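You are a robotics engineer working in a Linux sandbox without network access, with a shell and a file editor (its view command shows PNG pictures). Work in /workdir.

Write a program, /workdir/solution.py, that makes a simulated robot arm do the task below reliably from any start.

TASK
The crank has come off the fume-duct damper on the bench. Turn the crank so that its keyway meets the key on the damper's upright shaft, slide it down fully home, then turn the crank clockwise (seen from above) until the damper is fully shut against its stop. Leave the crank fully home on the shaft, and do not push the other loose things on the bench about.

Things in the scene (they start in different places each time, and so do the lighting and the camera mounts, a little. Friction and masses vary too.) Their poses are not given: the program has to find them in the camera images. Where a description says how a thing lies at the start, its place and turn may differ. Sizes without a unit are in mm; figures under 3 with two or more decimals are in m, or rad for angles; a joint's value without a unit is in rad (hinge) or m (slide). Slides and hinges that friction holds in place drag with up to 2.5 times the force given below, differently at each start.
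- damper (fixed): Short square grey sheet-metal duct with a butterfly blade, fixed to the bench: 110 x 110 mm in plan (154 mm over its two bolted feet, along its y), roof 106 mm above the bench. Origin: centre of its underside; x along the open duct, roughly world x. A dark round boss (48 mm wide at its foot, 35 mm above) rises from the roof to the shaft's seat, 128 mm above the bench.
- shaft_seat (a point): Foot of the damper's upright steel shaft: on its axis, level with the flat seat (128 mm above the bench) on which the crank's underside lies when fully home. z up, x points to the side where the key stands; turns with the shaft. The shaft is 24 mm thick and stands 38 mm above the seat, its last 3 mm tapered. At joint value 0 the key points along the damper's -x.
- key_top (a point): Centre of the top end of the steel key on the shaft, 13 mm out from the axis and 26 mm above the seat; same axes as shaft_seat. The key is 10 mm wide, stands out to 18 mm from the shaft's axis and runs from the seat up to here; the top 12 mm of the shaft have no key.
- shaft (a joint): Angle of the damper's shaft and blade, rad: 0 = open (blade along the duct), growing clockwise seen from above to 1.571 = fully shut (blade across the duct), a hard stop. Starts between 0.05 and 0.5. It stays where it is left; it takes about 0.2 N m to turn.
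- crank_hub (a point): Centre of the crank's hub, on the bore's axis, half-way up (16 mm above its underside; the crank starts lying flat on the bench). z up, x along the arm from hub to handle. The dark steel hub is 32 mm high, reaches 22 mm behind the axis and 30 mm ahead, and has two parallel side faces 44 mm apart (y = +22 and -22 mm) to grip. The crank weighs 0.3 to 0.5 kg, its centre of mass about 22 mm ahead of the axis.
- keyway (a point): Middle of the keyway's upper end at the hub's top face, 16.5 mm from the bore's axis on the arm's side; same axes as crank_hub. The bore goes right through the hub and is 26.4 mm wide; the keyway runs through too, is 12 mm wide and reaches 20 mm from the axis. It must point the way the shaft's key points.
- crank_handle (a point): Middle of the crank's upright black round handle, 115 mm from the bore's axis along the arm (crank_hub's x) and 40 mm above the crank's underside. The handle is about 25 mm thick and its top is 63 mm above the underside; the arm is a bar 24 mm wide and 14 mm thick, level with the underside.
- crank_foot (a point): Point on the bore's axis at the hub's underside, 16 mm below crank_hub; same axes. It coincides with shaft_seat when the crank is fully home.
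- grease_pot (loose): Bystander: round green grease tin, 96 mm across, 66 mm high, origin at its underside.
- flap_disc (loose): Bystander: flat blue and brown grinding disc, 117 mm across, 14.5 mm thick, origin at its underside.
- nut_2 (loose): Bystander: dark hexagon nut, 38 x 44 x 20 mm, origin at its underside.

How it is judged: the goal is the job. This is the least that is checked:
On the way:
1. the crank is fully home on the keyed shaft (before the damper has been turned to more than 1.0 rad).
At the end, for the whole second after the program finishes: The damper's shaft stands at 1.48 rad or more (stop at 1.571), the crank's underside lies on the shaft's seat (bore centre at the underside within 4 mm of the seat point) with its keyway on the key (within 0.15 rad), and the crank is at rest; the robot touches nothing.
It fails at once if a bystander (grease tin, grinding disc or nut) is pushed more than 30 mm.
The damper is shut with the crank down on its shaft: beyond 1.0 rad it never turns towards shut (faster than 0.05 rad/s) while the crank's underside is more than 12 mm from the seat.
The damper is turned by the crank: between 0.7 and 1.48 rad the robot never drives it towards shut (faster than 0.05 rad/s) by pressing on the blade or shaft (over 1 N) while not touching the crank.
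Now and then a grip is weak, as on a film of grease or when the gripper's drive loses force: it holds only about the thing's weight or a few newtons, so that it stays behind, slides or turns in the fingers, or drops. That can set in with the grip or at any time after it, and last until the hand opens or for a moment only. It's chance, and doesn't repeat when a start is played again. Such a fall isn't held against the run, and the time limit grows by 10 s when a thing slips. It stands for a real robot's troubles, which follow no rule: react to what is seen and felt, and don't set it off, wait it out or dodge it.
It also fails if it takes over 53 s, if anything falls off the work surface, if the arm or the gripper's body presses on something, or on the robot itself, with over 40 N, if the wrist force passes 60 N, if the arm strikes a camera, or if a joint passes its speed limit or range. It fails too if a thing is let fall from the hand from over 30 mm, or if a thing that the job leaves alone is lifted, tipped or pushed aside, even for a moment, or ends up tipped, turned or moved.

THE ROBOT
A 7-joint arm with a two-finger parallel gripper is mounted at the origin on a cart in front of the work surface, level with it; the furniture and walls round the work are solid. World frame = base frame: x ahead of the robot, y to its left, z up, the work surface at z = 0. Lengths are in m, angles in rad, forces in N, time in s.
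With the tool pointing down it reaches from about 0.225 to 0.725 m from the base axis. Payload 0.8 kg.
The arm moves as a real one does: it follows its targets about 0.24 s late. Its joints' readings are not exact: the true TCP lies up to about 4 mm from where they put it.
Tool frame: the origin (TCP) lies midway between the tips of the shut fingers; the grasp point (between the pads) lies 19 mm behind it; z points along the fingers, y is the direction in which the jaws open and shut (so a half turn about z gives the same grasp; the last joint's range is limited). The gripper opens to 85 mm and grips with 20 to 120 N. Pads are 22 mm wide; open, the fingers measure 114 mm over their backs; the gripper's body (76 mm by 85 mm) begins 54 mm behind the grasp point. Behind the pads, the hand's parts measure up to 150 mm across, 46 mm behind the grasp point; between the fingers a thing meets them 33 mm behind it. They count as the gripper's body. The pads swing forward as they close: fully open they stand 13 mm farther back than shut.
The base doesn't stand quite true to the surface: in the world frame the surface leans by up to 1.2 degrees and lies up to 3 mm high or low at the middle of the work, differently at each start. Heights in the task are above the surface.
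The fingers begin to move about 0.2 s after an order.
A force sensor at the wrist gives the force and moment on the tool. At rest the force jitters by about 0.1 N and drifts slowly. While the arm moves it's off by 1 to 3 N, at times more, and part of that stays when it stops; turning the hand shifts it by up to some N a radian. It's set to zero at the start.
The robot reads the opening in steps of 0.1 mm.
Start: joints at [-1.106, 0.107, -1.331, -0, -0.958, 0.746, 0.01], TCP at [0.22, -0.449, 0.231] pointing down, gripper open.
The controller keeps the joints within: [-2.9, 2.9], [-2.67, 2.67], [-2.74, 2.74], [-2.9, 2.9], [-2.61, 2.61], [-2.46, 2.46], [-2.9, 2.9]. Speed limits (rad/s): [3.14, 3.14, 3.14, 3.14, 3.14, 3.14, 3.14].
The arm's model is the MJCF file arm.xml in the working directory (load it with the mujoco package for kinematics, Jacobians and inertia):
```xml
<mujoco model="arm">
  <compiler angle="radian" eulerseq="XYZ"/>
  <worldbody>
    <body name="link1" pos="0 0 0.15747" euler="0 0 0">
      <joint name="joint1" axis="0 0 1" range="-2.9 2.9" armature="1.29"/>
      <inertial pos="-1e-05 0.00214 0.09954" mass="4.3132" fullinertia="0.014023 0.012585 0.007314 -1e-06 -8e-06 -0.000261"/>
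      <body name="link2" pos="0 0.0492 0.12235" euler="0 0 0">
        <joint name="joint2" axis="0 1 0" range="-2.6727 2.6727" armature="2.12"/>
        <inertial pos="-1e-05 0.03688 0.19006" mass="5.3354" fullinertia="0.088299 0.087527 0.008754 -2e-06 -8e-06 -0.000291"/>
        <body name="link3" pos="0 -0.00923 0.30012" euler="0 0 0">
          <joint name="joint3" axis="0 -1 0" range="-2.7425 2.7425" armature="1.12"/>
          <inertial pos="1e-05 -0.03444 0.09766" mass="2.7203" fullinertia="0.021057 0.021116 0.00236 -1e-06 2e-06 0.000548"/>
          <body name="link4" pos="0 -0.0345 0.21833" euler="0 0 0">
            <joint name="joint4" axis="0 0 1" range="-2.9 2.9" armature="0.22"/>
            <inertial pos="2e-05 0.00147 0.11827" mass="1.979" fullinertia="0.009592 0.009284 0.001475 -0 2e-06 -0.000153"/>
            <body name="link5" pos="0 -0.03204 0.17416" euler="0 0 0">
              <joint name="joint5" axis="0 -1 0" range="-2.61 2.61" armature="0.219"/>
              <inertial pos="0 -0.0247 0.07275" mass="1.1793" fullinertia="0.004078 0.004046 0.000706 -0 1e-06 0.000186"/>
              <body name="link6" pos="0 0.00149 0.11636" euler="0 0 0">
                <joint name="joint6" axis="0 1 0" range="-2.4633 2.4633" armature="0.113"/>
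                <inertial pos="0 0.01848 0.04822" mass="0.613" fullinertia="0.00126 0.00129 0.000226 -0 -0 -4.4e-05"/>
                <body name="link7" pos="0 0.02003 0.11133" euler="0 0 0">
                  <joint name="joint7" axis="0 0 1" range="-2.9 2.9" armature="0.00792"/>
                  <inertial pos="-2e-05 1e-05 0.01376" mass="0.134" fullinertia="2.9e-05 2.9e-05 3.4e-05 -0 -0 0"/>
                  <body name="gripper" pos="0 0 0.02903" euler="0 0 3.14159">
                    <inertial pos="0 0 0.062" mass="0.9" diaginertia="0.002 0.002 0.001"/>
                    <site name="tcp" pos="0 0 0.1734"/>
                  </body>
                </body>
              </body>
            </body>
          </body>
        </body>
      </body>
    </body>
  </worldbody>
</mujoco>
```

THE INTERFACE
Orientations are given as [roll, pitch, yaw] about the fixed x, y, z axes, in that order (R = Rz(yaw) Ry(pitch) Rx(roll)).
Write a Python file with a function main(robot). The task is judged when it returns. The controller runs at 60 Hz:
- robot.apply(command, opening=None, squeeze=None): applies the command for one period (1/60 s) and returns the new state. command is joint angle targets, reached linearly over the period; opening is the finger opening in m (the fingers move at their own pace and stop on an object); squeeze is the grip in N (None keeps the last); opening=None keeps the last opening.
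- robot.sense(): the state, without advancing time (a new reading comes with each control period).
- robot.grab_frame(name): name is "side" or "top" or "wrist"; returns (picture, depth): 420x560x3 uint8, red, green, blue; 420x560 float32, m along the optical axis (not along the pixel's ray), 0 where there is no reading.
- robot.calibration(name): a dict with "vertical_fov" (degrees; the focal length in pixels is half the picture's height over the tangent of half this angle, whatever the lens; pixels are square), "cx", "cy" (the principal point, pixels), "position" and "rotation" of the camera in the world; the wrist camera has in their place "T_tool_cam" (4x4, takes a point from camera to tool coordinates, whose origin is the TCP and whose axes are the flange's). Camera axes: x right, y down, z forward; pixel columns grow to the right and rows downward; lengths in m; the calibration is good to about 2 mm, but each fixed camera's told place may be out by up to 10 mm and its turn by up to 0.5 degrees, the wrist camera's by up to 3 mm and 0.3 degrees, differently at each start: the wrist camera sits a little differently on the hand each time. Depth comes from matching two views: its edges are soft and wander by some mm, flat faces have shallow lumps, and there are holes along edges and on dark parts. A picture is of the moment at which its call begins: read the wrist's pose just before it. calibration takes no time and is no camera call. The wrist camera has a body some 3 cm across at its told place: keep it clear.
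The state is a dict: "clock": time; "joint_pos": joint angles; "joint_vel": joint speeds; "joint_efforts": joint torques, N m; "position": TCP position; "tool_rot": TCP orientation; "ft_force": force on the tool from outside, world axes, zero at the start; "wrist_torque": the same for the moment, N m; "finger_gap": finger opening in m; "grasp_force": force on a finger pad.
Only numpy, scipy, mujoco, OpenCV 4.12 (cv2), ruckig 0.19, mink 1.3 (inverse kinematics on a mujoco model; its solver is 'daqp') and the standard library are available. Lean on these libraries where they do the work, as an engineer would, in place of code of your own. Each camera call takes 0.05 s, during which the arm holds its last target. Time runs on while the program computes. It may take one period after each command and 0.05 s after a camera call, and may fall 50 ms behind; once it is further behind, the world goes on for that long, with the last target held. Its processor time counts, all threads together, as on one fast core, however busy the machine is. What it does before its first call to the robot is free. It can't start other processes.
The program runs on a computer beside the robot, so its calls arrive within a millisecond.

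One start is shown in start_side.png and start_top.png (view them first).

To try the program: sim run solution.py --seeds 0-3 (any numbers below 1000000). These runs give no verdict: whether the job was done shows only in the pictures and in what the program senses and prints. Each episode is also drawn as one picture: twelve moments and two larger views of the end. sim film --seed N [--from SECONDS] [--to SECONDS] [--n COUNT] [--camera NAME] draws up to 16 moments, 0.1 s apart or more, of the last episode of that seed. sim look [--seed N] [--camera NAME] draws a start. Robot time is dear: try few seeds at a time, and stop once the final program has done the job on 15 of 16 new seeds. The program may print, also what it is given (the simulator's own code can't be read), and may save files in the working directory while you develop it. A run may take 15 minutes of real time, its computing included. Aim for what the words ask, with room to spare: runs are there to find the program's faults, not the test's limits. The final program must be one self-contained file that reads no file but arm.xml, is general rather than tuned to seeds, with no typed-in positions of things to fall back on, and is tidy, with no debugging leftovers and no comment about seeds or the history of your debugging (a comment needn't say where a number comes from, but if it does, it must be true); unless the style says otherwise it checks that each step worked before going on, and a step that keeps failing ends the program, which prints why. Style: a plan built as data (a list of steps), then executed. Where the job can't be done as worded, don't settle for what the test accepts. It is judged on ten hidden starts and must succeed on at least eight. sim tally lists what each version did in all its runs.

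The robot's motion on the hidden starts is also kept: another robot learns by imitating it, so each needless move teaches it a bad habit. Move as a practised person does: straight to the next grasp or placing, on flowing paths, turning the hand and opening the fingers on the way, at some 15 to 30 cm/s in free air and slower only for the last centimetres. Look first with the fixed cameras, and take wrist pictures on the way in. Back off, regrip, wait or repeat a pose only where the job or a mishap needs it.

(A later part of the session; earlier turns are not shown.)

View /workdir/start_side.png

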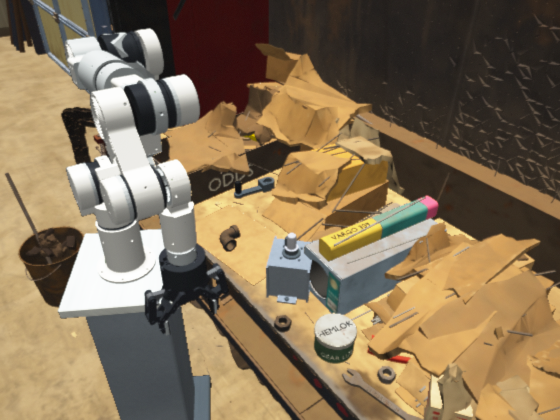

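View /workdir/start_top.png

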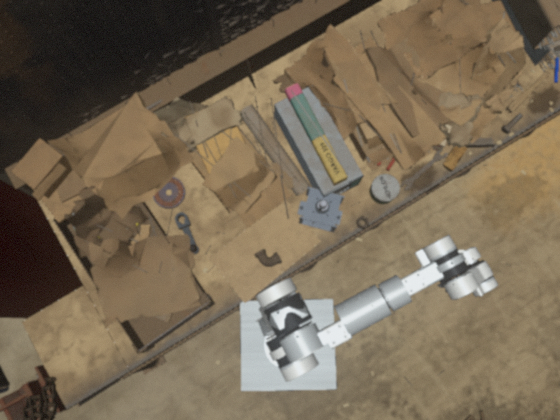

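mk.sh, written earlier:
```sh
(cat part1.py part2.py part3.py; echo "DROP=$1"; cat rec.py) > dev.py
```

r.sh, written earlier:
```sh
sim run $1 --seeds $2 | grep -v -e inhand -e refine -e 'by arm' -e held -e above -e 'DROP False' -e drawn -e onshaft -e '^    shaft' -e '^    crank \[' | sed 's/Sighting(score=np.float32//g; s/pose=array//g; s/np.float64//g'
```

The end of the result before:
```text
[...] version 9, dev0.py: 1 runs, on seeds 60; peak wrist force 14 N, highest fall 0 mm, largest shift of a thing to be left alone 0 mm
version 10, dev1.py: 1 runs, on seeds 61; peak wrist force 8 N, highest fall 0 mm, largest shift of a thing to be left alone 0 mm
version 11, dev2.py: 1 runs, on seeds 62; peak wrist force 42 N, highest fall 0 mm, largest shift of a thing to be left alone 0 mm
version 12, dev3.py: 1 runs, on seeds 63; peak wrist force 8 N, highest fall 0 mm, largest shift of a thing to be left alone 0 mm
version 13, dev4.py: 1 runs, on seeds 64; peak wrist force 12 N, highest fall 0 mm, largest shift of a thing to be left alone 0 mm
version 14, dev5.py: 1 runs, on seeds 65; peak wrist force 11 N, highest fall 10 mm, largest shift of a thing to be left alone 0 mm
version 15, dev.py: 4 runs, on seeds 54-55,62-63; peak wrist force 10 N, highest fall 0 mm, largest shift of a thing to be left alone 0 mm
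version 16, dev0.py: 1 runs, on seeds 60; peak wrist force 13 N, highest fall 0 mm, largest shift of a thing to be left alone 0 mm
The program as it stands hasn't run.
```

```bash
cd /workdir && python - <<'E'
import re
p=open('part3.py').read()
def rep(a,b):
    global p
    assert p.count(a)==1,a
    p=p.replace(a,b)
# move judge_room to the sensing section
i=p.index('    def judge_room'); j=p.index('    def hand_for')
jr=p[i:j]; p=p[:i]+p[j:]
rep('    def sight_held(self, picture):', jr+'    def sight_held(self, picture):')
rep('''        lift = crank_lift(arm.picture(), self.seat)
        print('pressed', lift, self.lift(), arm.force, arm.moment)  #DEV
        return lift
''','''        print('pressed', self.lift(), arm.force, arm.moment)  #DEV
        return crank_lift(arm.picture(), self.seat)
''')
rep('''        arm, place_ = self.arm, self.grip_pose()
        self.travel(offset(place_, z=0.16), LOAD)
        arm.run(early=0.2)
        arm.move(offset(place_, z=0.07), speed=0.2)''','''        arm = self.arm
        self.travel(offset(self.picked_at, z=0.16), LOAD)
        arm.run(early=0.2)
        arm.move(offset(self.picked_at, z=0.07), speed=0.2)''')
rep('arm.move(place_, speed','arm.move(self.picked_at, speed')
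rep('''        self.on_shaft = False
        self.handle_side''','''        self.picked_at = None  # the hand's pose when it took the crank from the bench
        self.on_shaft = False
        self.handle_side''')
rep('''        self.bumped, arm.watch, arm.yielding = False''','''        if not self.on_shaft:
            self.picked_at = self.grip_pose()
        self.bumped, arm.watch, arm.yielding = False''')
rep('''        print('ends', arm.gap)  #DEV
''','''        print('ends', arm.gap)  #DEV
        if not 0.046 < arm.gap < 0.060:
            raise StepFailed("lost", f"the fingers closed to {arm.gap * 1e3:.0f} mm, not on the hub's ends")
''')
rep('''            return reachable(offset(crank, x=(HUB_FRONT - HUB_HALF) / 2, z=ARM_TOP + 0.001 + height, turn=side * np.pi / 2))''',
'''            middle = (HUB_FRONT - HUB_HALF) / 2
            return reachable(offset(crank, x=middle, z=ARM_TOP + 0.001 + height, turn=side * np.pi / 2))''')
rep('''        self.sidestep = 0.0
        self.slow_from = LAST_OF_THE_WAY
        self.bumped = False''','''        self.sidestep = 0.0
        self.slow_from = LAST_OF_THE_WAY
        self.bumped = False  # whether the hand met something on its last way down''')
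rep('''        sightings = [find_crank(picture, below, (0.15, 0.15), 0.004, np.radians(ALL_TURNS), 0.008, lie) for lie in LIES]''',
'''        sightings = [find_crank(picture, below, (0.15, 0.15), 0.004, ALL_TURNS, 0.008, lie) for lie in LIES]''')
rep('0.005, np.radians(ALL_TURNS), 0.06','0.005, ALL_TURNS, 0.06')
rep('ALL_TURNS = np.arange(0, 360, 10)','ALL_TURNS = np.radians(np.arange(0, 360, 10))')
open('part3.py','w').write(p)
p=open('part1.py').read()
rep('''                         box_distance(x, y, (HANDLE_X - 0.012, HANDLE_X + 0.012), (0.02, HANDLE_TOP)), np.ones_like(x), x)''',
'''                         box_distance(x, y, (HANDLE_X - 0.012, HANDLE_X + 0.012), (0.02, HANDLE_TOP)),
                         np.ones_like(x), x)''')
rep('CRANK_MIDDLE = 0.05  # templates turn about this point of the arm\n\n','\n')
rep('HUB_HALF, HUB_FRONT, BORE, HANDLE_X = 0.022, 0.030, 0.0132, 0.115\n','HUB_HALF, HUB_FRONT, BORE, HANDLE_X = 0.022, 0.030, 0.0132, 0.115\nCRANK_MIDDLE = 0.05  # templates turn about this point of the arm\n')
open('part1.py','w').write(p)
E
cat part1.py part2.py part3.py | grep -v '#DEV' > solution.py; awk 'length>120' solution.py; python -m pyflakes solution.py 2>&1 | head; cat rec.py | head -60; sh mk.sh False; sh r.sh dev.py 62
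```

```text

import pickle as _pk
np.set_printoptions(precision=4,suppress=True,linewidth=200)
_main=main
class _Rec:
    def __init__(s,r): s.r=r; s.log=[]; s.pics=[]; s.t0=None; s.T=0.6+2.8*(abs(r.calibration('top')['position'][1])*1e4%1); print('DROP',DROP and s.T)
    def sense(s): return s.r.sense()
    def calibration(s,n): return s.r.calibration(n)
    def apply(s,q,opening=None,squeeze=None):
        if s.log and s.t0 is None and s.log[-1][2]['grasp_force']>50: s.t0=s.log[-1][2]['clock']
        if DROP and s.t0 is not None and 0<s.log[-1][2]['clock']-s.t0-s.T<0.12: opening=0.048
        st=s.r.apply(q,opening,squeeze); s.log.append((q,opening,st)); return st
    def grab_frame(s,n):
        st=s.r.sense(); f=s.r.grab_frame(n); s.pics.append((n,st,f,s.r.calibration(n))); return f
def main(robot):
    r=_Rec(robot); tag='%04d'%(abs(robot.calibration('top')['position'][0])*1e5%10000); print('TAG',tag)
    try: _main(r)
    finally: _pk.dump(dict(log=r.log,pics=r.pics),open('data/run_%s.pkl'%tag,'wb'))
seed 62: ran (23.73 s, 0.18 s of it while the program computed)
  peaks (forces smoothed over 0.04 s; joint_speed as a share of its limit): {'wrist_N': 9.11, 'joint_speed': 0.5}
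  printed:
    TAG 6589
    0.00 survey
    0.02 approach
    room {1: inf, -1: (0.05249999999999999)} {1: (0.0), -1: (0.0)} -1
    3.5 s, approach: there is no room for the hand beside the hub
    3.47 draw_out
    ends 0.050576
    8.25 approach
    room {1: inf, -1: (0.07949999999999999)} {1: (0.0), -1: (0.0)} -1
    10.02 descend
    tight 0.09 0.0
    12.77 grip
    grip 0.042572 84.7925491235219
    13.18 carry
    15.55 line_up
    key -0.13468488168209425 0.8625 2.6609077719076986 [0.0061 0.0214 0.2296]
    16.63 slide_home
    pressed -0.0005392453045504342 [-1.9758  0.0466  9.1932] [0.0637 0.2037 0.0055]
    18.45 turn
    stop 0.16473506417152395 [ 0.1566 -0.561   1.0975] [1.4142 5.3915 1.5539]
    21.02 let_go
    21.30 withdraw
    crank -0.2 mm from the seat, +0.047 rad from the shut heading
    Done: the damper is shut and the crank is home.
1 run
```

```bash
cd /workdir && sh mk.sh True; sh r.sh dev.py 66-69 | cut -c1-260
```

```text
seed 66: ran (16.21 s, 0.21 s of it while the program computed)
  peaks (forces smoothed over 0.04 s; joint_speed as a share of its limit): {'wrist_N': 7.76, 'joint_speed': 0.44}
  printed:
    DROP 1.0744546176030836
    TAG 8385
    0.00 survey
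    0.02 approach
    room {1: inf, -1: inf} {1: (0.84), -1: (0.0)} 1
    3.38 descend
    tight 0.09 -0.015
    6.15 grip
    grip 0.048604 78.21144734043628
    6.67 carry
    10.68 line_up
    key -1.1519173063162575 0.35 None [-0.0174  0.0039  0.2588]
    11.0 s, line_up: the wrist camera does not show the shaft and its key
    11.00 back_off
    11.95 line_up
    key -1.5008424954434896 0.725 None [-0.0235 -0.0163  0.2244]
    12.3 s, line_up: the wrist camera does not show the shaft and its key
    12.27 back_off
    13.22 line_up
    key -1.5002137553205317 0.7375 None [-0.0234 -0.0172  0.2244]
    13.5 s, line_up: the wrist camera does not show the shaft and its key
    13.53 back_off
    14.48 line_up
    key -1.4988493082991479 0.75 None [-0.0234 -0.0178  0.2249]
    14.8 s, line_up: the wrist camera does not show the shaft and its key
    Giving up: line_up failed 4 times.
seed 67: ran (32.68 s, 0.35 s of it while the program computed)
  peaks (forces smoothed over 0.04 s; joint_speed as a share of its limit): {'wrist_N': 8.96, 'joint_speed': 0.51}
  printed:
    DROP 1.025971519287134
    TAG 9519
    0.00 survey
    0.02 approach
    room {1: inf, -1: (0.06749999999999999)} {1: (0.0), -1: (0.0)} -1
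    3.27 descend
    tight 0.16440610288376872 0.015
    7.47 grip
    grip 0.042804 87.3204453604194
    8.03 carry
    9.3 s, carry: the crank has shifted in the fingers
    9.33 put_back
    9.4 s, put_back: the crank slipped out of the fingers
    9.43 let_go
    9.97 find_again
    again [(0.89274955), ([ 0.42  ,  0.2337,  0.002 ,  0.0036, -0.    ,  0.3491]), side=0), (0.2799484), ([ 0.4098,  0.3058,  0.0023,  0.0036, -0.    ,  5.0615]), side=1), (0.26075226), ([ 0.368 ,  0.2057,  0.0019,  0.0036, -0.    ,  0.3491]), side=-1)]
    10.98 approach
    room {1: inf, -1: (0.0435)} {1: (0.0), -1: (0.28)} -1
    11.9 s, approach: there is no room for the hand beside the hub
    11.88 draw_out
    ends 0.050692
    16.77 approach
    room {1: inf, -1: inf} {1: (0.0), -1: (0.0)} -1
    18.53 descend
    tight 0.035 0.0
    20.33 grip
    grip 0.042688000000000004 84.13978724973276
    20.77 carry
    24.25 line_up
    key -0.1317480209488571 0.8125 2.7358446326409362 [0.01   0.0196 0.2727]
    25.52 slide_home
    pressed -0.0003467767901702279 [-1.361   1.0574  8.3686] [0.1673 0.0722 0.0204]
    27.33 turn
    stop 0.15788977931314818 [ 0.5389 -0.2853  1.0292] [1.601  5.6753 4.1893]
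    29.95 let_go
    30.23 withdraw
    crank -0.3 mm from the seat, +0.035 rad from the shut heading
    Done: the damper is shut and the crank is home.
seed 68: ran (22.77 s, 1.77 s of it while the program computed)
  peaks (forces smoothed over 0.04 s; joint_speed as a share of its limit): {'wrist_N': 6.63, 'joint_speed': 0.33}
  printed:
    DROP 1.5422710337763645
    TAG 6611
    0.00 survey
    0.02 approach
    room {1: inf, -1: inf} {1: (0.0), -1: (0.0)} -1
    3.02 descend
    tight 0.09 0.0
    5.78 grip
    grip 0.042572 84.41244076704606
    6.20 carry
    8.1 s, carry: the crank slipped out of the fingers
    8.12 let_go
    8.65 find_again
    again [(0.17000732), ([ 0.2891,  0.0212,  0.0033, -0.0005, -0.0105,  1.2217]), side=0), (0.20398872), ([ 0.3981,  0.0745,  0.0044, -0.0005, -0.0105,  5.4105]), side=1), (0.20739993), ([ 0.4042,  0.1002,  0.0045, -0.0005, -0.0105,  0.    ]), side=-1)]
    9.7 s, find_again: the wrist camera does not show the crank
    9.86 find_again
    again [(0.13041078), ([ 0.3193,  0.2322,  0.0035, -0.0018, -0.0052,  4.7124]), side=0), (0.17588924), ([ 0.3903,  0.0815,  0.0042, -0.0018, -0.0052,  5.236 ]), side=1), (0.18100338), ([ 0.4013,  0.1022,  0.0042, -0.0018, -0.0052,  0.    ]), side=-1)]
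    11.3 s, find_again: the wrist camera does not show the crank
    13.82 find_again
    again [(0.15682095), ([ 0.3279,  0.2358,  0.0036, -0.0025, -0.0047,  4.7124]), side=0), (0.19469586), ([ 0.3909,  0.0811,  0.0042, -0.0025, -0.0047,  5.236 ]), side=1), (0.19943058), ([ 0.4019,  0.1018,  0.0042, -0.0025, -0.0047,  0.    ]), side=-1)]
    16.1 s, find_again: the wrist camera does not show the crank
    19.03 find_again
    again [(0.15546581), ([ 0.3239,  0.2318,  0.0035, -0.0029, -0.0051,  4.7124]), side=0), (0.1790088), ([ 0.3909,  0.0811,  0.0043, -0.0029, -0.0051,  5.236 ]), side=1), (0.18827274), ([ 0.4019,  0.1018,  0.0043, -0.0029, -0.0051,  0.    ]), side=-1)]
    21.2 s, find_again: the wrist camera does not show the crank
    Giving up: find_again failed 4 times.
seed 69: ran (30.53 s, 0.35 s of it while the program computed)
  peaks (forces smoothed over 0.04 s; joint_speed as a share of its limit): {'wrist_N': 9.04, 'joint_speed': 0.51}
  printed:
    DROP 1.8923014989805154
    TAG 7328
    0.00 survey
    0.02 approach
    room {1: inf, -1: inf} {1: (0.0), -1: (0.0)} 1
    3.07 descend
    tight 0.09 0.0
    5.83 grip
    grip 0.042688000000000004 84.46570517029613
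    6.25 carry
    8.47 line_up
    8.5 s, line_up: the crank slipped out of the fingers
    8.52 let_go
    9.05 find_again
    again [(0.8629378), ([ 0.4137,  0.0184,  0.0013,  0.0189, -0.0175,  3.4907]), side=0), (0.26912856), ([ 0.3741,  0.0666,  0.0015,  0.0189, -0.0175,  4.8869]), side=1), (0.2708281), ([ 0.3736,  0.0843,  0.0018,  0.0189, -0.0175,  5.0615]), side=-1)]
    10.07 approach
    room {1: (0.05250000000000002), -1: inf} {1: (0.32), -1: (0.0)} 1
    11.0 s, approach: there is no room for the hand beside the hub
    10.96 draw_out
    ends 0.050692
    15.68 approach
    room {1: (0.08250000000000002), -1: inf} {1: (0.0), -1: (0.0)} 1
    17.44 descend
    tight 0.09 0.0
    20.21 grip
    grip 0.042688000000000004 84.0129643958062
    20.64 carry
    22.14 line_up
    key 0.13400616228813 0.8125 3.025598815877923 [-0.0011  0.0116  0.2282]
    23.29 slide_home
    pressed -0.00045511590159985627 [-1.7539  0.4457  8.0082] [-0.0068  0.3124 -0.0168]
    25.09 turn
    stop 0.17178173947633502 [0.1626 0.7367 1.0987] [-7.3288 -1.2844  3.3329]
    27.79 let_go
    28.07 withdraw
    crank -0.4 mm from the seat, +0.005 rad from the shut heading
    Done: the damper is shut and the crank is home.
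4 run
```

```bash
cd /workdir && ls -t pics | head -6; cat show.py; python show.py 8385; cp pics/a.png pics/b.png; python show.py 6611
```

```text
film_56_69.png
film_56_68.png
film_56_67.png
film_56_66.png
film_52_62.png
a.png
import sys,pickle,numpy as np,cv2,mujoco
from scipy.spatial.transform import Rotation as Ro
np.set_printoptions(precision=2,suppress=True,linewidth=220,floatmode='fixed')
d=pickle.load(open('data/run_%s.pkl'%sys.argv[1],'rb'))
if len(sys.argv)==2:
    ims=[]
    for n,st,f,c in d['pics']:
        im=f[0][...,::-1].copy(); cv2.putText(im,'%.2f'%st['clock'],(5,20),0,.7,(0,0,255),2); ims.append(im)
    k=3 if len(ims)<10 else 4
    while len(ims)%k: ims.append(ims[0]*0)
    cv2.imwrite('pics/a.png',np.vstack([np.hstack(ims[i:i+k]) for i in range(0,len(ims),k)]))
else:
    m=mujoco.MjModel.from_xml_path('arm.xml'); D=mujoco.MjData(m)
    a,b,k=float(sys.argv[2]),float(sys.argv[3]),int(sys.argv[4])
    for q,o,s in [l for l in d['log'] if a<=l[2]['clock']<=b][::k]:
        D.qpos[:]=q; mujoco.mj_kinematics(m,D)
        print('%.2f'%s['clock'],s['position']*1e3,'cmd-',(D.site_xpos[0]-s['position'])*1e3,'yaw %.3f j7 %.3f e%.3f'%(s['tool_rot'][2],s['joint_pos'][6],q[6]-s['joint_pos'][6]),'F',s['ft_force'],'M',s['wrist_torque'],'gap %.1f %.0f'%(s['finger_gap']*1e3,s['grasp_force']))
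```

View /workdir/pics/b.png

View /workdir/pics/a.png

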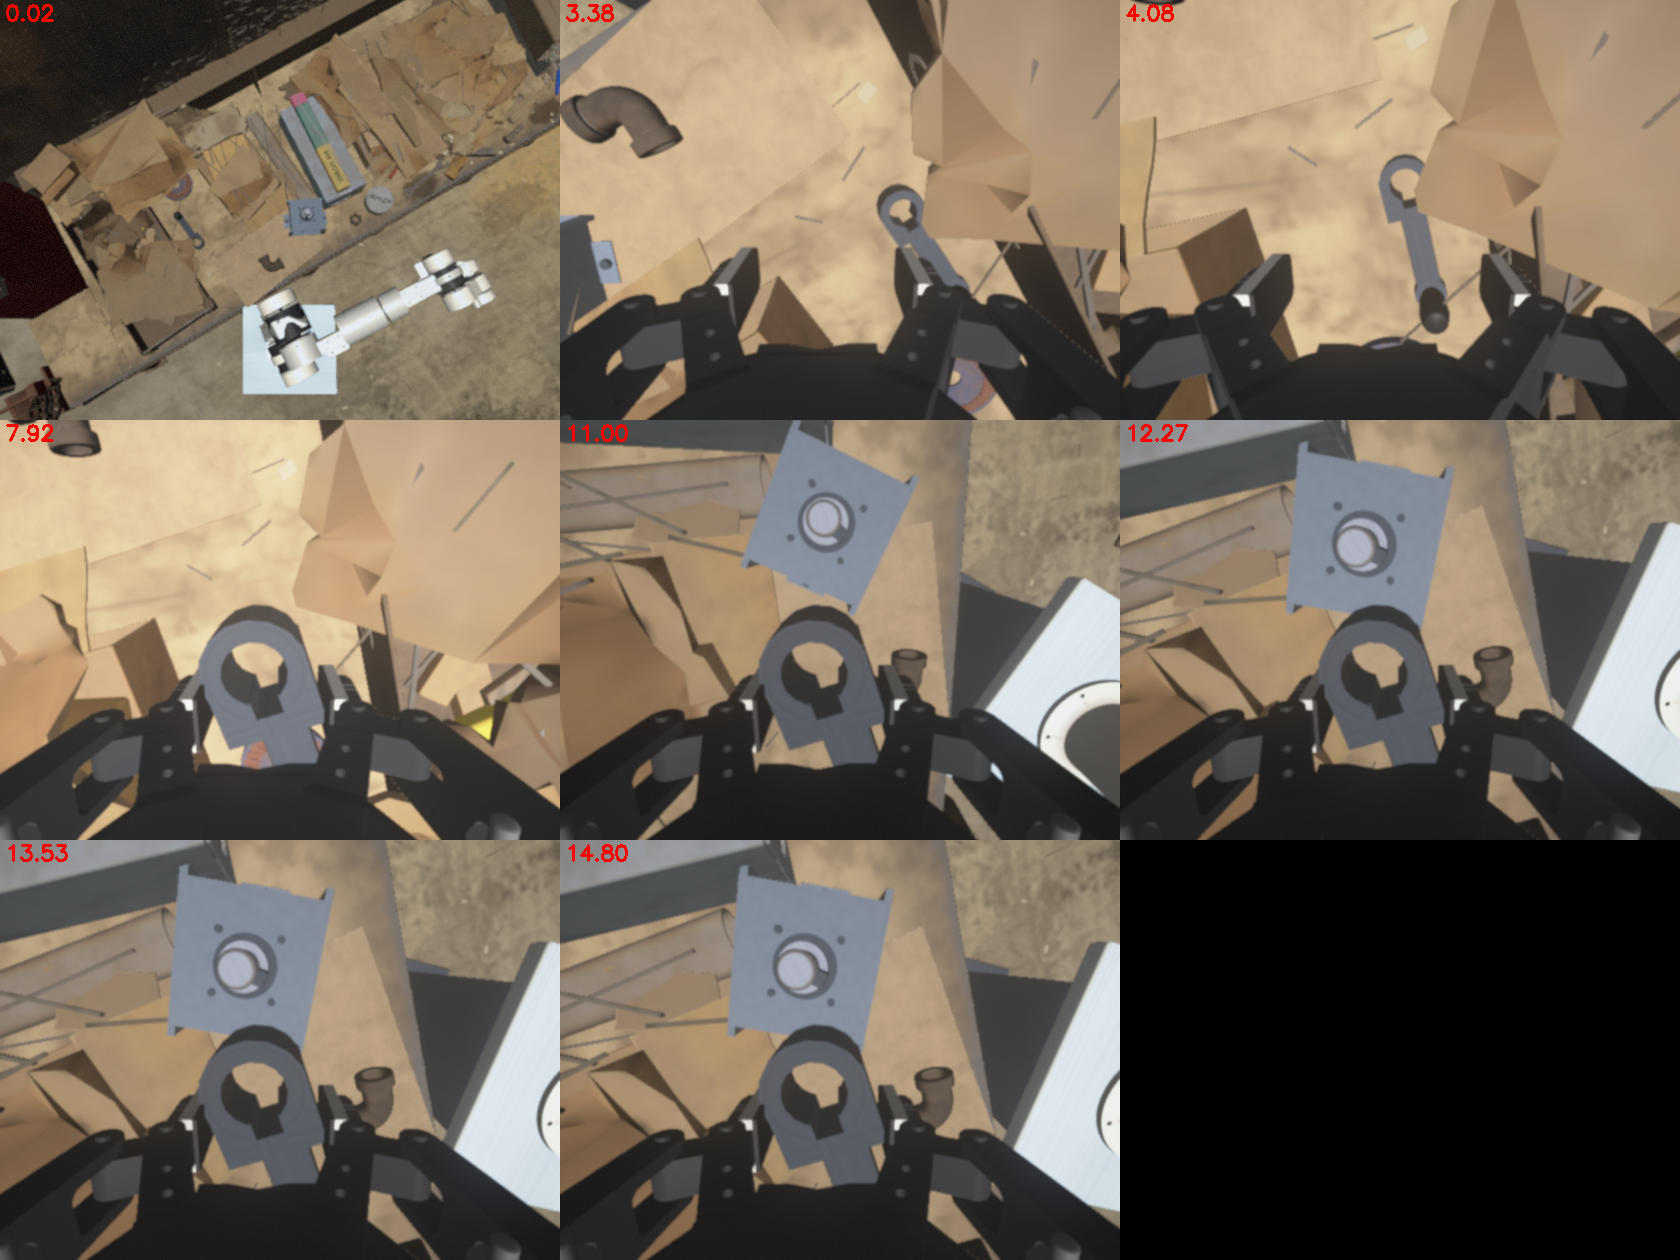

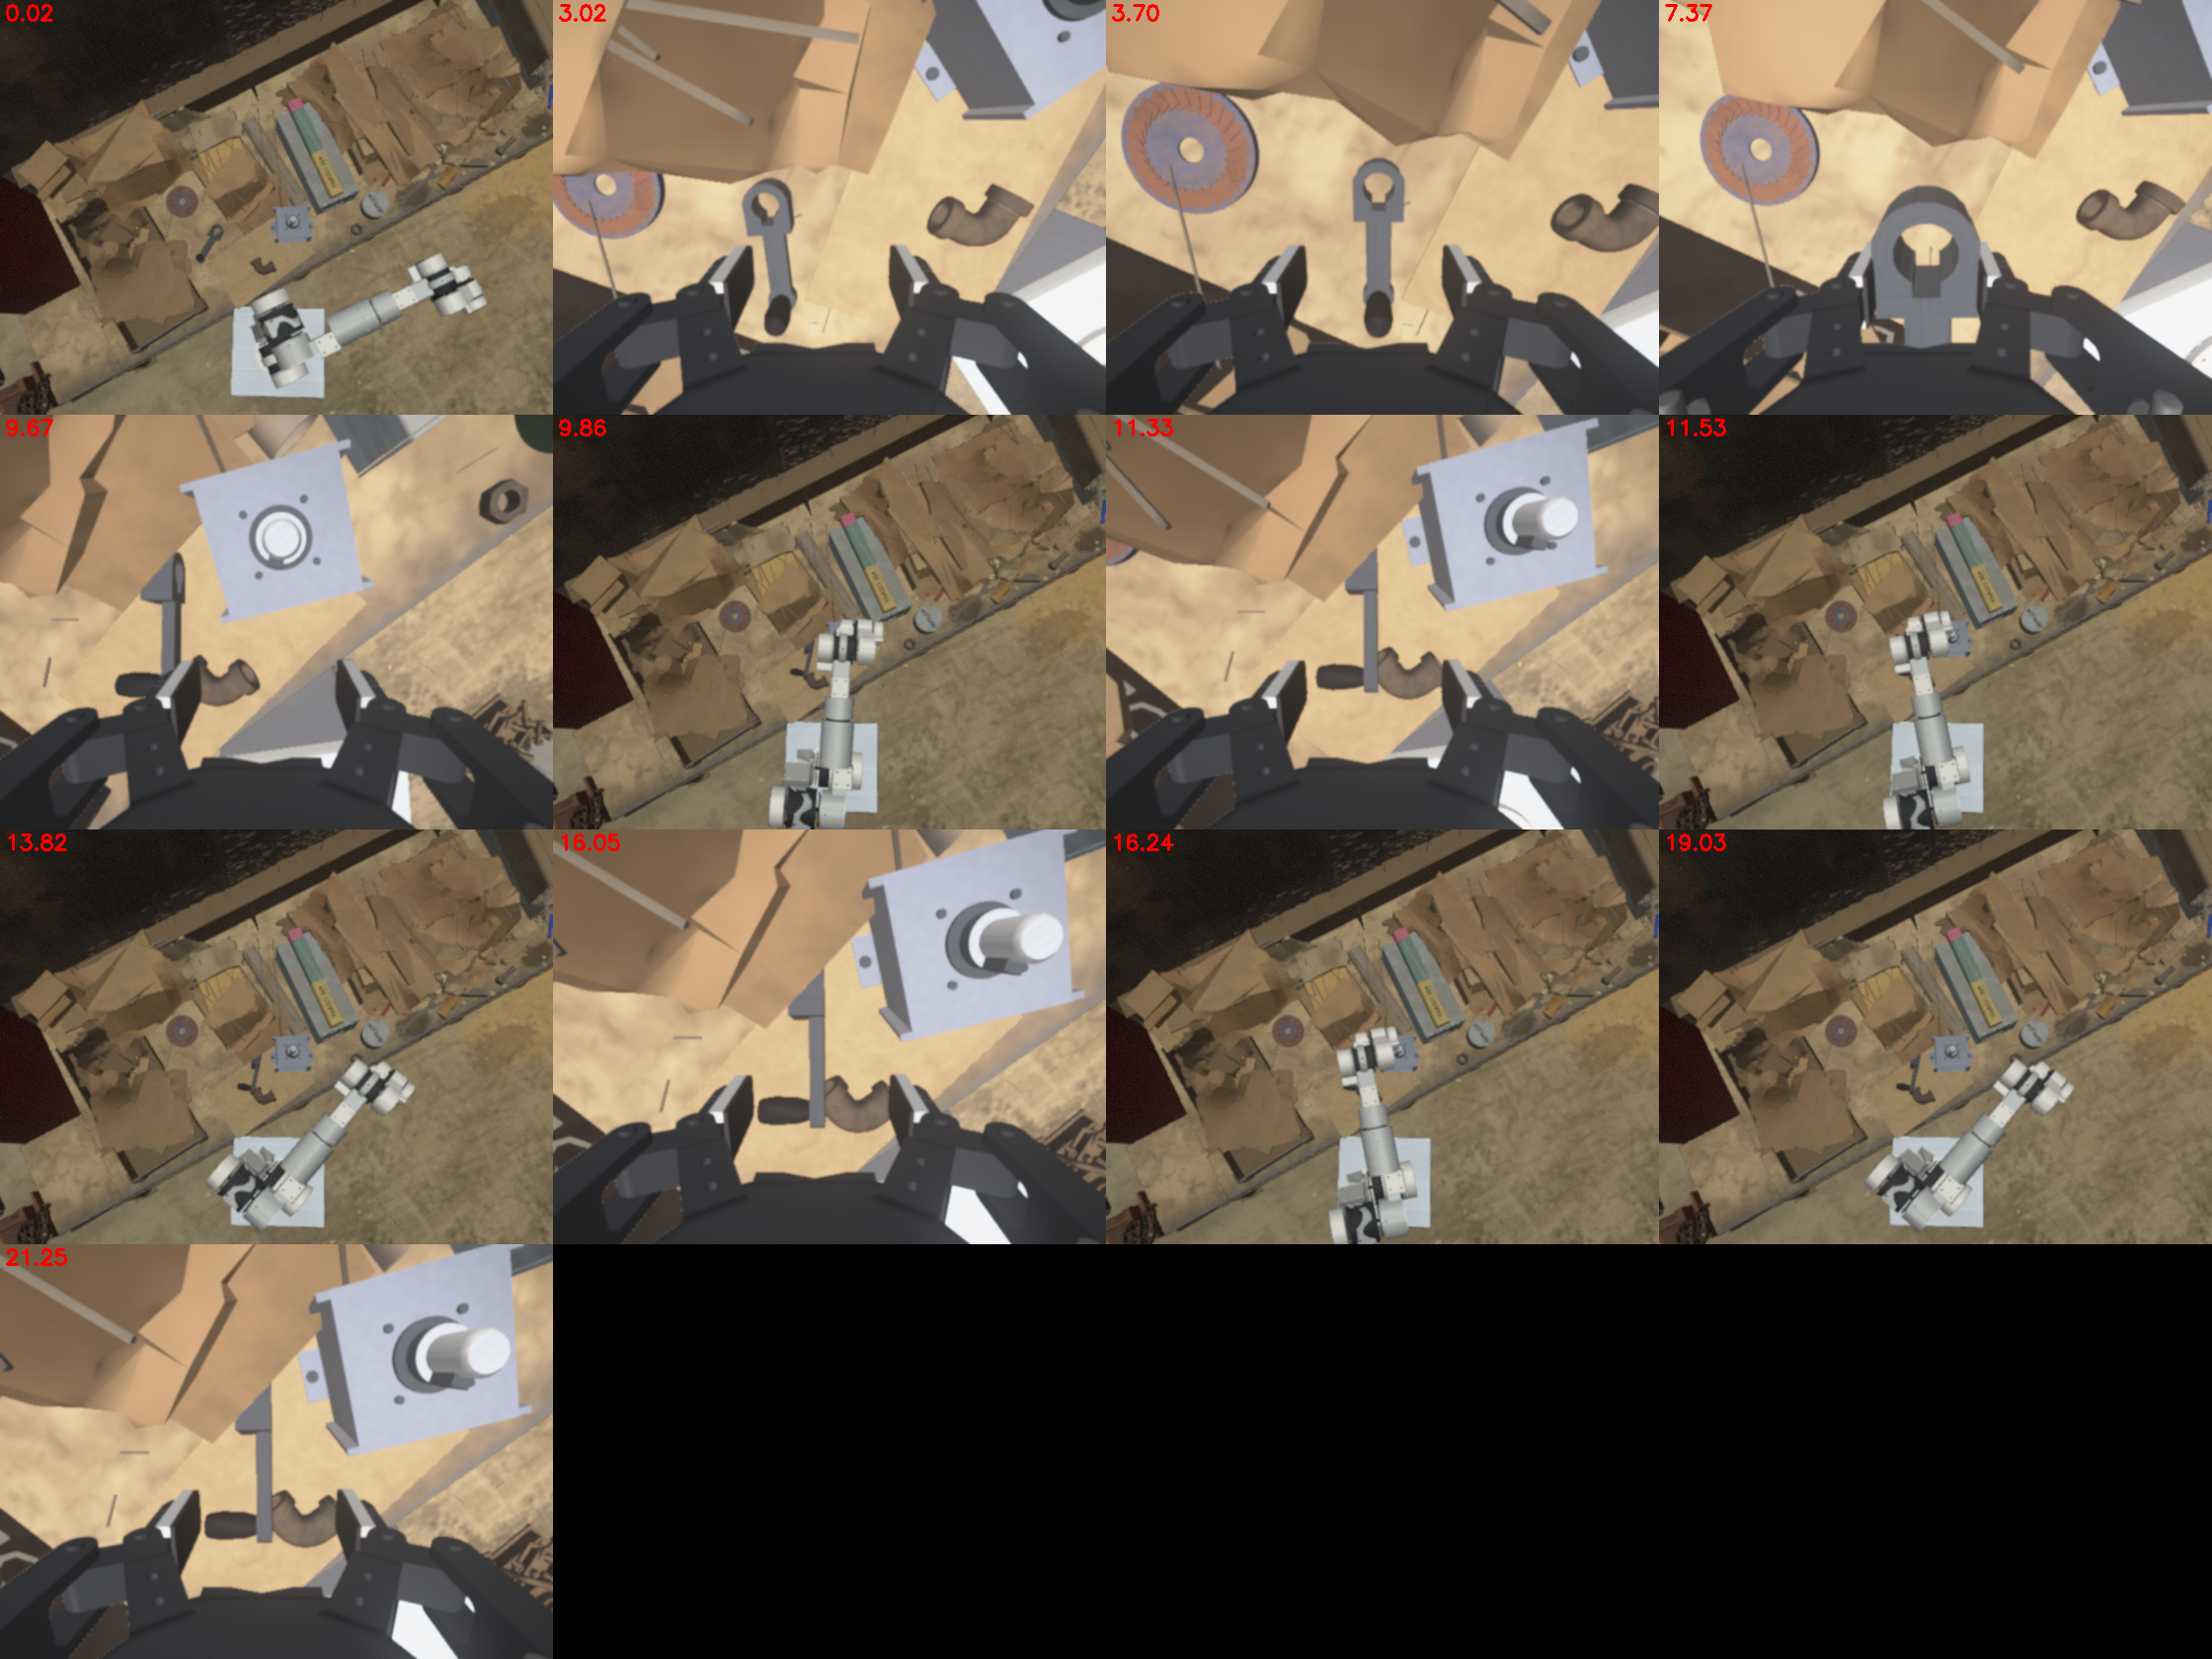

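```bash
cd /workdir && cat > t11.py <<'E'
import pickle,glob,os
exec(open('part1.py').read()); exec(open('part2.py').read()); exec(open('part3.py').read())
np.set_printoptions(precision=3,suppress=True,linewidth=200)
def pic(p):
    n,st,f,c=p
    T=np.eye(4)
    if n=='wrist':
        T[:3,:3]=Rotation.from_euler('xyz',st['tool_rot']).as_matrix(); T[:3,3]=st['position']; T=T@c['T_tool_cam']
    else:
        T[:3,:3]=Rotation.from_euler('xyz',c['rotation']).as_matrix(); T[:3,3]=c['position']
    return Picture(f,c,T)
if __name__=='__main__':
  for fn in sorted(glob.glob('data/run_*.pkl'),key=os.path.getmtime):
    d=pickle.load(open(fn,'rb')); tp=[p for p in d['pics'] if p[0]=='top']
    if not tp: continue
    P=pic(tp[0]); b=fit_bench(P.cloud(3)); g=on_plane(b,WORK_MIDDLE,0,0)
    a=find_damper(P,g,WORK_REACH,0.005,np.radians(np.arange(-42,43,4))); sa=find_damper.score
    c=find_damper(P,g,WORK_REACH,0.005,[0.]); sc=find_damper.score
    s=find_crank(P,g,WORK_REACH,0.005,ALL_TURNS,0.06)
    hs=[]
    for p in d['pics']:
        if p[0]=='wrist' and a is not None and np.hypot(*(p[1]['position'][:2]-a[:2]))<0.09 and p[1]['position'][2]>0.19:
            W=pic(p); gg=on_plane(fit_bench(W.cloud(5)),a[:2],0,0)
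            w=find_damper(W,gg,(0.04,0.04),0.003,np.radians(np.arange(-42,43,6)))
            hs.append((None if w is None else w[[0,1,5]],round(float(find_damper.score),2))); break
    print(fn[-8:-4],a[[0,1,5]],'%.2f'%sa,None if c is None else c[:2],'%.2f'%sc,hs,'crank rel %.2f'%wrap(s.pose[5]-np.arctan2(s.pose[1],s.pose[0])))
E
python t11.py
```

```text
1824 [ 0.43  -0.01   0.314] 1.19 [ 0.43 -0.01] 1.04 [(array([ 0.439, -0.016,  0.314]), 1.45)] crank rel 0.41
9136 [ 0.435 -0.115 -0.384] 0.89 [ 0.44  -0.115] 0.80 [(array([ 0.444, -0.121, -0.314]), 1.3)] crank rel 2.08
6360 [ 0.42  -0.155  0.175] 1.03 [ 0.42  -0.155] 0.95 [(array([ 0.438, -0.14 ,  0.209]), 1.13)] crank rel -1.26
0400 [ 0.425 -0.135 -0.035] 1.08 [ 0.425 -0.135] 1.04 [(array([ 0.434, -0.138,  0.105]), 1.38)] crank rel 2.09
8766 [ 0.42  -0.085 -0.175] 1.07 [ 0.42  -0.085] 1.00 [(array([ 0.429, -0.085, -0.105]), 1.3)] crank rel 0.14
8837 [ 0.425 -0.03   0.314] 1.13 [ 0.425 -0.03 ] 1.01 [(array([ 0.434, -0.033,  0.314]), 1.36)] crank rel 0.23
4713 [ 0.43  -0.13   0.105] 1.03 [ 0.43 -0.13] 0.98 [(array([ 0.43 , -0.142,  0.   ]), 1.31)] crank rel 0.28
6133 [ 0.435 -0.105 -0.035] 1.03 [ 0.435 -0.105] 0.99 [(array([ 0.45 , -0.096,  0.209]), 1.28)] crank rel -1.10
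4852 [ 0.445 -0.01  -0.314] 1.19 [ 0.445 -0.01 ] 1.06 [(array([ 0.439, -0.022, -0.314]), 1.39)] crank rel -0.24
1789 [ 0.43  -0.085 -0.175] 1.10 [ 0.43  -0.085] 1.04 [(array([ 0.442, -0.079, -0.209]), 1.35)] crank rel 1.69
6081 [ 0.42  -0.09  -0.035] 1.10 [ 0.42 -0.09] 1.06 [(array([ 0.441, -0.099,  0.   ]), 1.33)] crank rel -0.92
1166 [ 0.425 -0.04   0.314] 1.20 [ 0.425 -0.04 ] 1.10 [(array([ 0.446, -0.037,  0.314]), 1.29)] crank rel -1.27
5327 [ 0.44  -0.11  -0.175] 0.97 [ 0.44 -0.11] 0.91 [(array([ 0.452, -0.116, -0.209]), 1.25)] crank rel 1.84
9091 [ 0.445 -0.09  -0.314] 1.15 [ 0.445 -0.095] 1.00 [(array([ 0.442, -0.075, -0.314]), 1.34)] crank rel -0.82
9937 [ 0.445 -0.17   0.175] 1.04 [ 0.455 -0.175] 1.00 [(array([ 0.448, -0.161,  0.105]), 1.35)] crank rel 1.40
4182 [ 0.44  -0.095 -0.105] 1.09 [ 0.44  -0.095] 1.04 [(array([ 0.446, -0.092, -0.105]), 1.31)] crank rel 1.37
1898 [ 0.435 -0.04  -0.105] 1.09 [ 0.435 -0.04 ] 1.02 [(array([ 0.435, -0.028, -0.209]), 1.35)] crank rel -1.41
7477 [ 0.43  -0.05  -0.105] 1.16 [ 0.43 -0.05] 1.11 [(array([ 0.442, -0.038,  0.   ]), 1.34)] crank rel -3.12
9298 [ 0.435 -0.05   0.105] 1.18 [ 0.435 -0.05 ] 1.09 [(array([ 0.444, -0.041,  0.105]), 1.33)] crank rel -0.71
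5552 [ 0.435 -0.06   0.175] 1.13 [ 0.435 -0.06 ] 1.03 [(array([ 0.435, -0.048,  0.209]), 1.33)] crank rel -0.19
4021 [ 0.42  -0.025  0.035] 1.13 [ 0.42  -0.025] 1.08 [(array([ 0.429, -0.028,  0.   ]), 1.35)] crank rel 1.90
9750 [ 0.425 -0.08  -0.175] 1.07 [ 0.425 -0.08 ] 0.96 [(array([ 0.431, -0.086, -0.209]), 1.35)] crank rel -3.03
9668 [ 0.425 -0.03  -0.035] 1.16 [ 0.425 -0.03 ] 1.13 [(array([ 0.443, -0.012,  0.   ]), 1.37)] crank rel -2.47
6710 [ 0.43  -0.035 -0.175] 1.11 [ 0.43  -0.035] 1.05 [(array([ 0.448, -0.032, -0.209]), 1.4)] crank rel -0.77
8864 [ 0.43  -0.125  0.314] 1.08 [ 0.43  -0.125] 0.97 [(array([ 0.43 , -0.116,  0.209]), 1.26)] crank rel -3.10
7753 [ 0.445 -0.015  0.244] 1.20 [ 0.445 -0.015] 1.09 [(array([ 0.442, -0.015,  0.314]), 1.39)] crank rel 0.81
6589 [ 0.425 -0.055 -0.175] 1.13 [ 0.425 -0.055] 1.08 [(array([ 0.443, -0.049, -0.105]), 1.34)] crank rel 3.10
8385 [ 0.43  -0.06  -0.733] 1.02 [ 0.43 -0.06] 0.96 [(array([ 0.451, -0.057,  0.105]), 1.38)] crank rel -0.02
6611 [ 0.455 -0.03   0.105] 1.12 [ 0.46 -0.03] 1.06 [(array([ 0.44 , -0.036,  0.105]), 1.44)] crank rel 2.12
7328 [ 0.425 -0.09   0.105] 1.09 [ 0.425 -0.085] 1.04 [(array([ 0.446, -0.087,  0.209]), 1.38)] crank rel 1.92
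9519 [ 0.445 -0.145 -0.105] 1.02 [ 0.445 -0.145] 0.98 [(array([ 0.436, -0.145, -0.105]), 1.32)] crank rel -0.01
```

```bash
cd /workdir && cat > t12.py <<'E'
exec(open('t11.py').read().split("if __name__")[0])
d=pickle.load(open('data/run_6611.pkl','rb'))
p=d['pics'][6]; W=pic(p); print(p[1]['position'])
g=on_plane(fit_bench(W.cloud(5)),p[1]['position'][:2],0,0); print(g)
x,y=grid(.15,.15,.001)
h=W.surface(g,at_height(x,y,0.035))[...,2]; c=W.colour(g,at_height(x,y,0.035))
im=np.hstack([c[...,::-1].astype(np.uint8),cv2.applyColorMap(np.nan_to_num(np.clip(h/0.08,0,1)*255).astype(np.uint8),cv2.COLORMAP_JET)])
cv2.imwrite('pics/a.png',cv2.resize(im,None,fx=2.5,fy=2.5))
for l in LIES: print(find_crank(W,g,(.15,.15),.004,ALL_TURNS,.008,l), find_crank(W,g,(.15,.15),.004,ALL_TURNS,.03,l).score)
E
python t12.py
```

View /workdir/pics/a.png

```text
[0.381 0.078 0.209]
[ 0.381  0.078  0.004 -0.002 -0.005  0.   ]
Sighting(score=np.float32(0.13041078), pose=array([ 0.319,  0.232,  0.004, -0.002, -0.005,  4.712]), side=0) 0.35867283
Sighting(score=np.float32(0.17588924), pose=array([ 0.39 ,  0.082,  0.004, -0.002, -0.005,  5.236]), side=1) 0.6357263
Sighting(score=np.float32(0.18100338), pose=array([ 0.401,  0.102,  0.004, -0.002, -0.005,  0.   ]), side=-1) 0.7187566
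```

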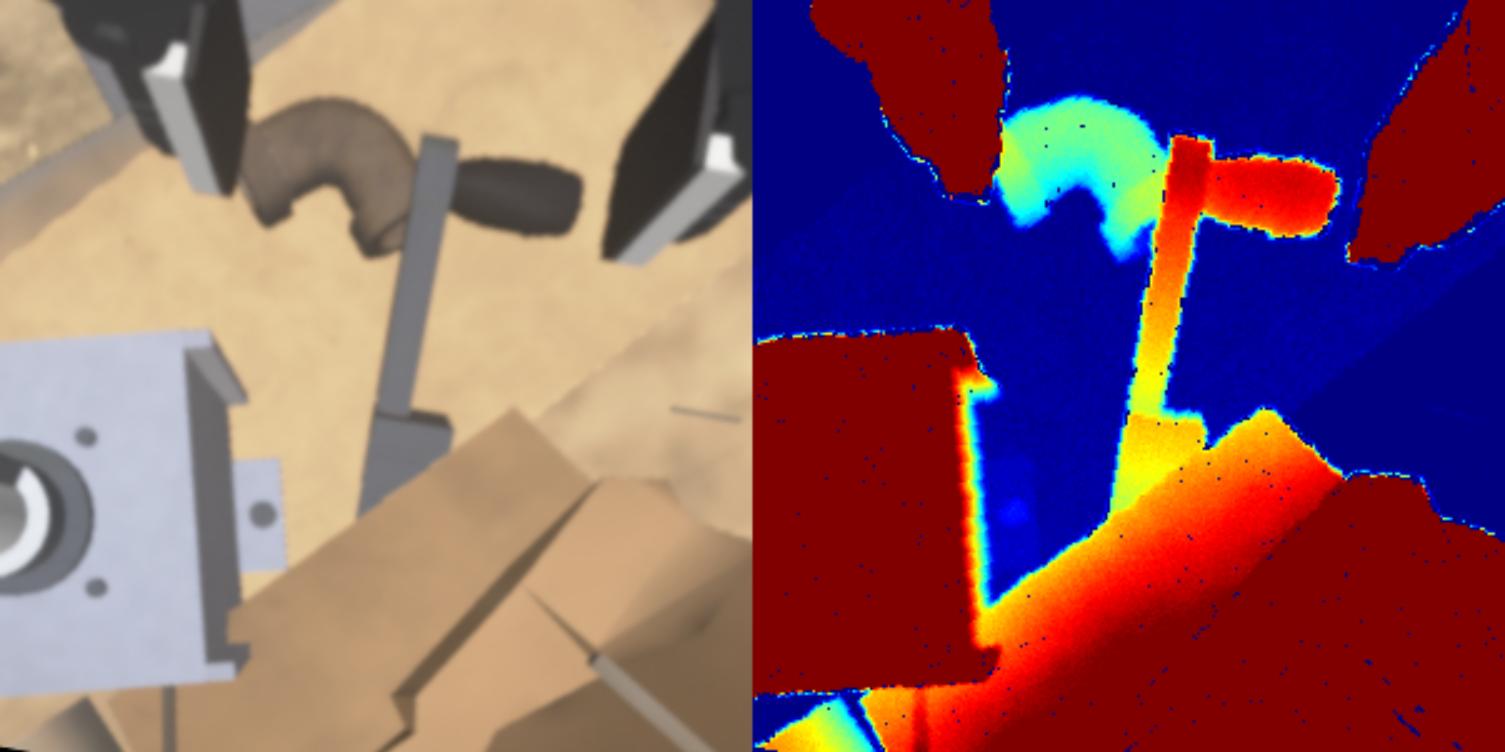

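```bash
cd /workdir && python - <<'E'
p=open('part3.py').read()
def rep(a,b):
    global p
    assert p.count(a)==1,a
    p=p.replace(a,b)
rep('''self.damper[:2], 0, self.damper[5])
        damper = find_damper(picture, guess, (0.04, 0.04), 0.003, np.radians(np.arange(-24, 25, 6)))
        seat = fit_shaft(picture, offset(guess if damper is None else damper, z=SEAT))''',
'''self.damper[:2], 0, 0)
        damper = find_damper(picture, guess, (0.04, 0.04), 0.003, DAMPER_TURNS)
        seat = fit_shaft(picture, offset(self.damper if damper is None else damper, z=SEAT))''')
rep('''        self.damper = find_damper(self.overview, on_plane(self.bench, WORK_MIDDLE, 0, 0), WORK_REACH, 0.005,
                                  np.radians(np.arange(-42, 43, 4)))''',
'''        middle = on_plane(self.bench, WORK_MIDDLE, 0, 0)
        self.damper = find_damper(self.overview, middle, WORK_REACH, 0.005, DAMPER_TURNS)''')
rep('ALL_TURNS = np.radians(np.arange(0, 360, 10))\n','ALL_TURNS = np.radians(np.arange(0, 360, 10))\nDAMPER_TURNS = np.radians(np.arange(-25, 26, 5))  # the duct runs roughly along x\n')
rep('''        if room[side] < KNUCKLE or cover[side] - cover[-side] > 0.5:
            self.sidestep = -side * SIDESTEP
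''','''        askew = wrap(self.crank[5] - self.grip_pose()[5])
        if room[side] < KNUCKLE or cover[side] - cover[-side] > 0.5:
            self.sidestep = -side * SIDESTEP
        elif abs(askew) > 0.08 and room[np.sign(askew)] > KNUCKLE + 2 * SIDESTEP:
            self.sidestep = np.sign(askew) * SIDESTEP
''')
rep('''        off centre; closing the fingers then draws the crank to the middle of the hand.
''','''        off centre; closing the fingers then draws the crank to the middle of the hand. The
        same push squares a crank whose heading is just beyond the wrist's range.
''')
rep('0.038 < arm.gap < 0.050','0.038 < arm.gap < 0.052')
rep('arm.gap > 0.052)','arm.gap > 0.055)')
open('part3.py','w').write(p)
p=open('part1.py').read()
rep('''    for shift, turn in ((0, 0), (0, 0.08), (0, -0.08), (0.007, 0), (-0.007, 0), (0.014, 0), (-0.014, 0)):''',
'''    tries = [(0, turn) for turn in (0, 0.08, -0.08, 0.16, -0.16)] + [(x, 0) for x in (0.007, -0.007, 0.014, -0.014)]
    for shift, turn in tries:''')
open('part1.py','w').write(p)
E
cat > top.py <<'E'

def _topple(job):
    arm=job.arm; arm.watch=None
    g=arm.goal.copy()
    arm.move(offset(g,z=0.06)); arm.run(early=0)
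    T=matrix(arm.goal)@matrix([0,0,0,_roll,0,0])
    arm.move(pose_of(T,g[5]),turn_rate=0.8); arm.run()
    arm.opening=0.075; arm.wait(1.0)
    arm.move(offset(g,z=0.14)); arm.run()
    raise StepFailed('lost','toppled on purpose')
_cy=Job.carry; _n=Counter()
def carry(job):
    _n['c']+=1
    return _topple(job) if _n['c']==1 else _cy(job)
PLAN[4]=carry
E
sh mk.sh False; sh r.sh dev.py 66 | cut -c1-260; (cat dev.py top.py; echo "_roll=0.95") > dev6.py; sh r.sh dev6.py 69 | cut -c1-300
```

```text
seed 66: ran (18.92 s, 0.19 s of it while the program computed)
  peaks (forces smoothed over 0.04 s; joint_speed as a share of its limit): {'wrist_N': 8.73, 'joint_speed': 0.44}
  printed:
    TAG 8385
    0.00 survey
    0.02 approach
    room {1: inf, -1: inf} {1: (0.84), -1: (0.0)} 1
    3.37 descend
    tight 0.09 -0.015
    6.13 grip
    grip 0.048604 78.25591097585857
    6.65 carry
    10.48 line_up
    key 0.07087133612621312 0.875 2.9624639897160066 [-0.0152  0.0033  0.2579]
    11.75 slide_home
    pressed -0.0006405778875068491 [-1.6228  0.7191  9.1087] [-0.0066  0.2817 -0.0086]
    13.57 turn
    stop 0.16606350485945187 [-0.6049  0.0647  1.0146] [-0.1957  0.5936  2.6571]
    16.22 let_go
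    16.48 withdraw
    crank -0.7 mm from the seat, -0.028 rad from the shut heading
    Done: the damper is shut and the crank is home.
1 run
seed 69: ran (27.15 s, 0.32 s of it while the program computed)
  peaks (forces smoothed over 0.04 s; joint_speed as a share of its limit): {'wrist_N': 8.87, 'joint_speed': 0.61}
  printed:
    TAG 7328
    0.00 survey
    0.02 approach
    room {1: inf, -1: inf} {1: (0.0), -1: (0.0)} 1
    3.04 descend
    tight 0.09 0.0
    5.81 grip
    grip 0.042688000000000004 84.03438579523936
    6.22 carry
    11.4 s, carry: toppled on purpose
    11.39 let_go
    11.39 find_again
    again [(0.9135506), ([ 0.4448,  0.2548,  0.0032,  0.0075, -0.0112,  2.618 ]), side=0), (0.27271843), ([ 0.3965,  0.1965,  0.0022,  0.0075, -0.0112,  1.0472]), side=1), (0.2767971), ([ 0.4696,  0.3021,  0.0038,  0.0075, -0.0112,  4.0143]), side=-1)]
    12.41 approach
    room {1: inf, -1: inf} {1: (0.0), -1: (0.0)} -1
    13.30 descend
    tight 0.09 0.0
    16.12 grip
    grip 0.042688000000000004 84.09863551030867
    16.55 carry
    18.73 line_up
    key 0.1332035532156761 0.7875 3.024796206805469 [-0.0013  0.0102  0.231 ]
    19.88 slide_home
    pressed -0.000572744890915744 [-1.1502  0.8685  9.0921] [-0.0496  0.2371 -0.0217]
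    21.70 turn
    stop 0.17261153253802242 [0.1741 0.7757 1.0286] [-6.916   0.0632  4.2265]
    24.40 let_go
    24.70 withdraw
    crank -0.5 mm from the seat, +0.016 rad from the shut heading
    Done: the damper is shut and the crank is home.
1 run
```

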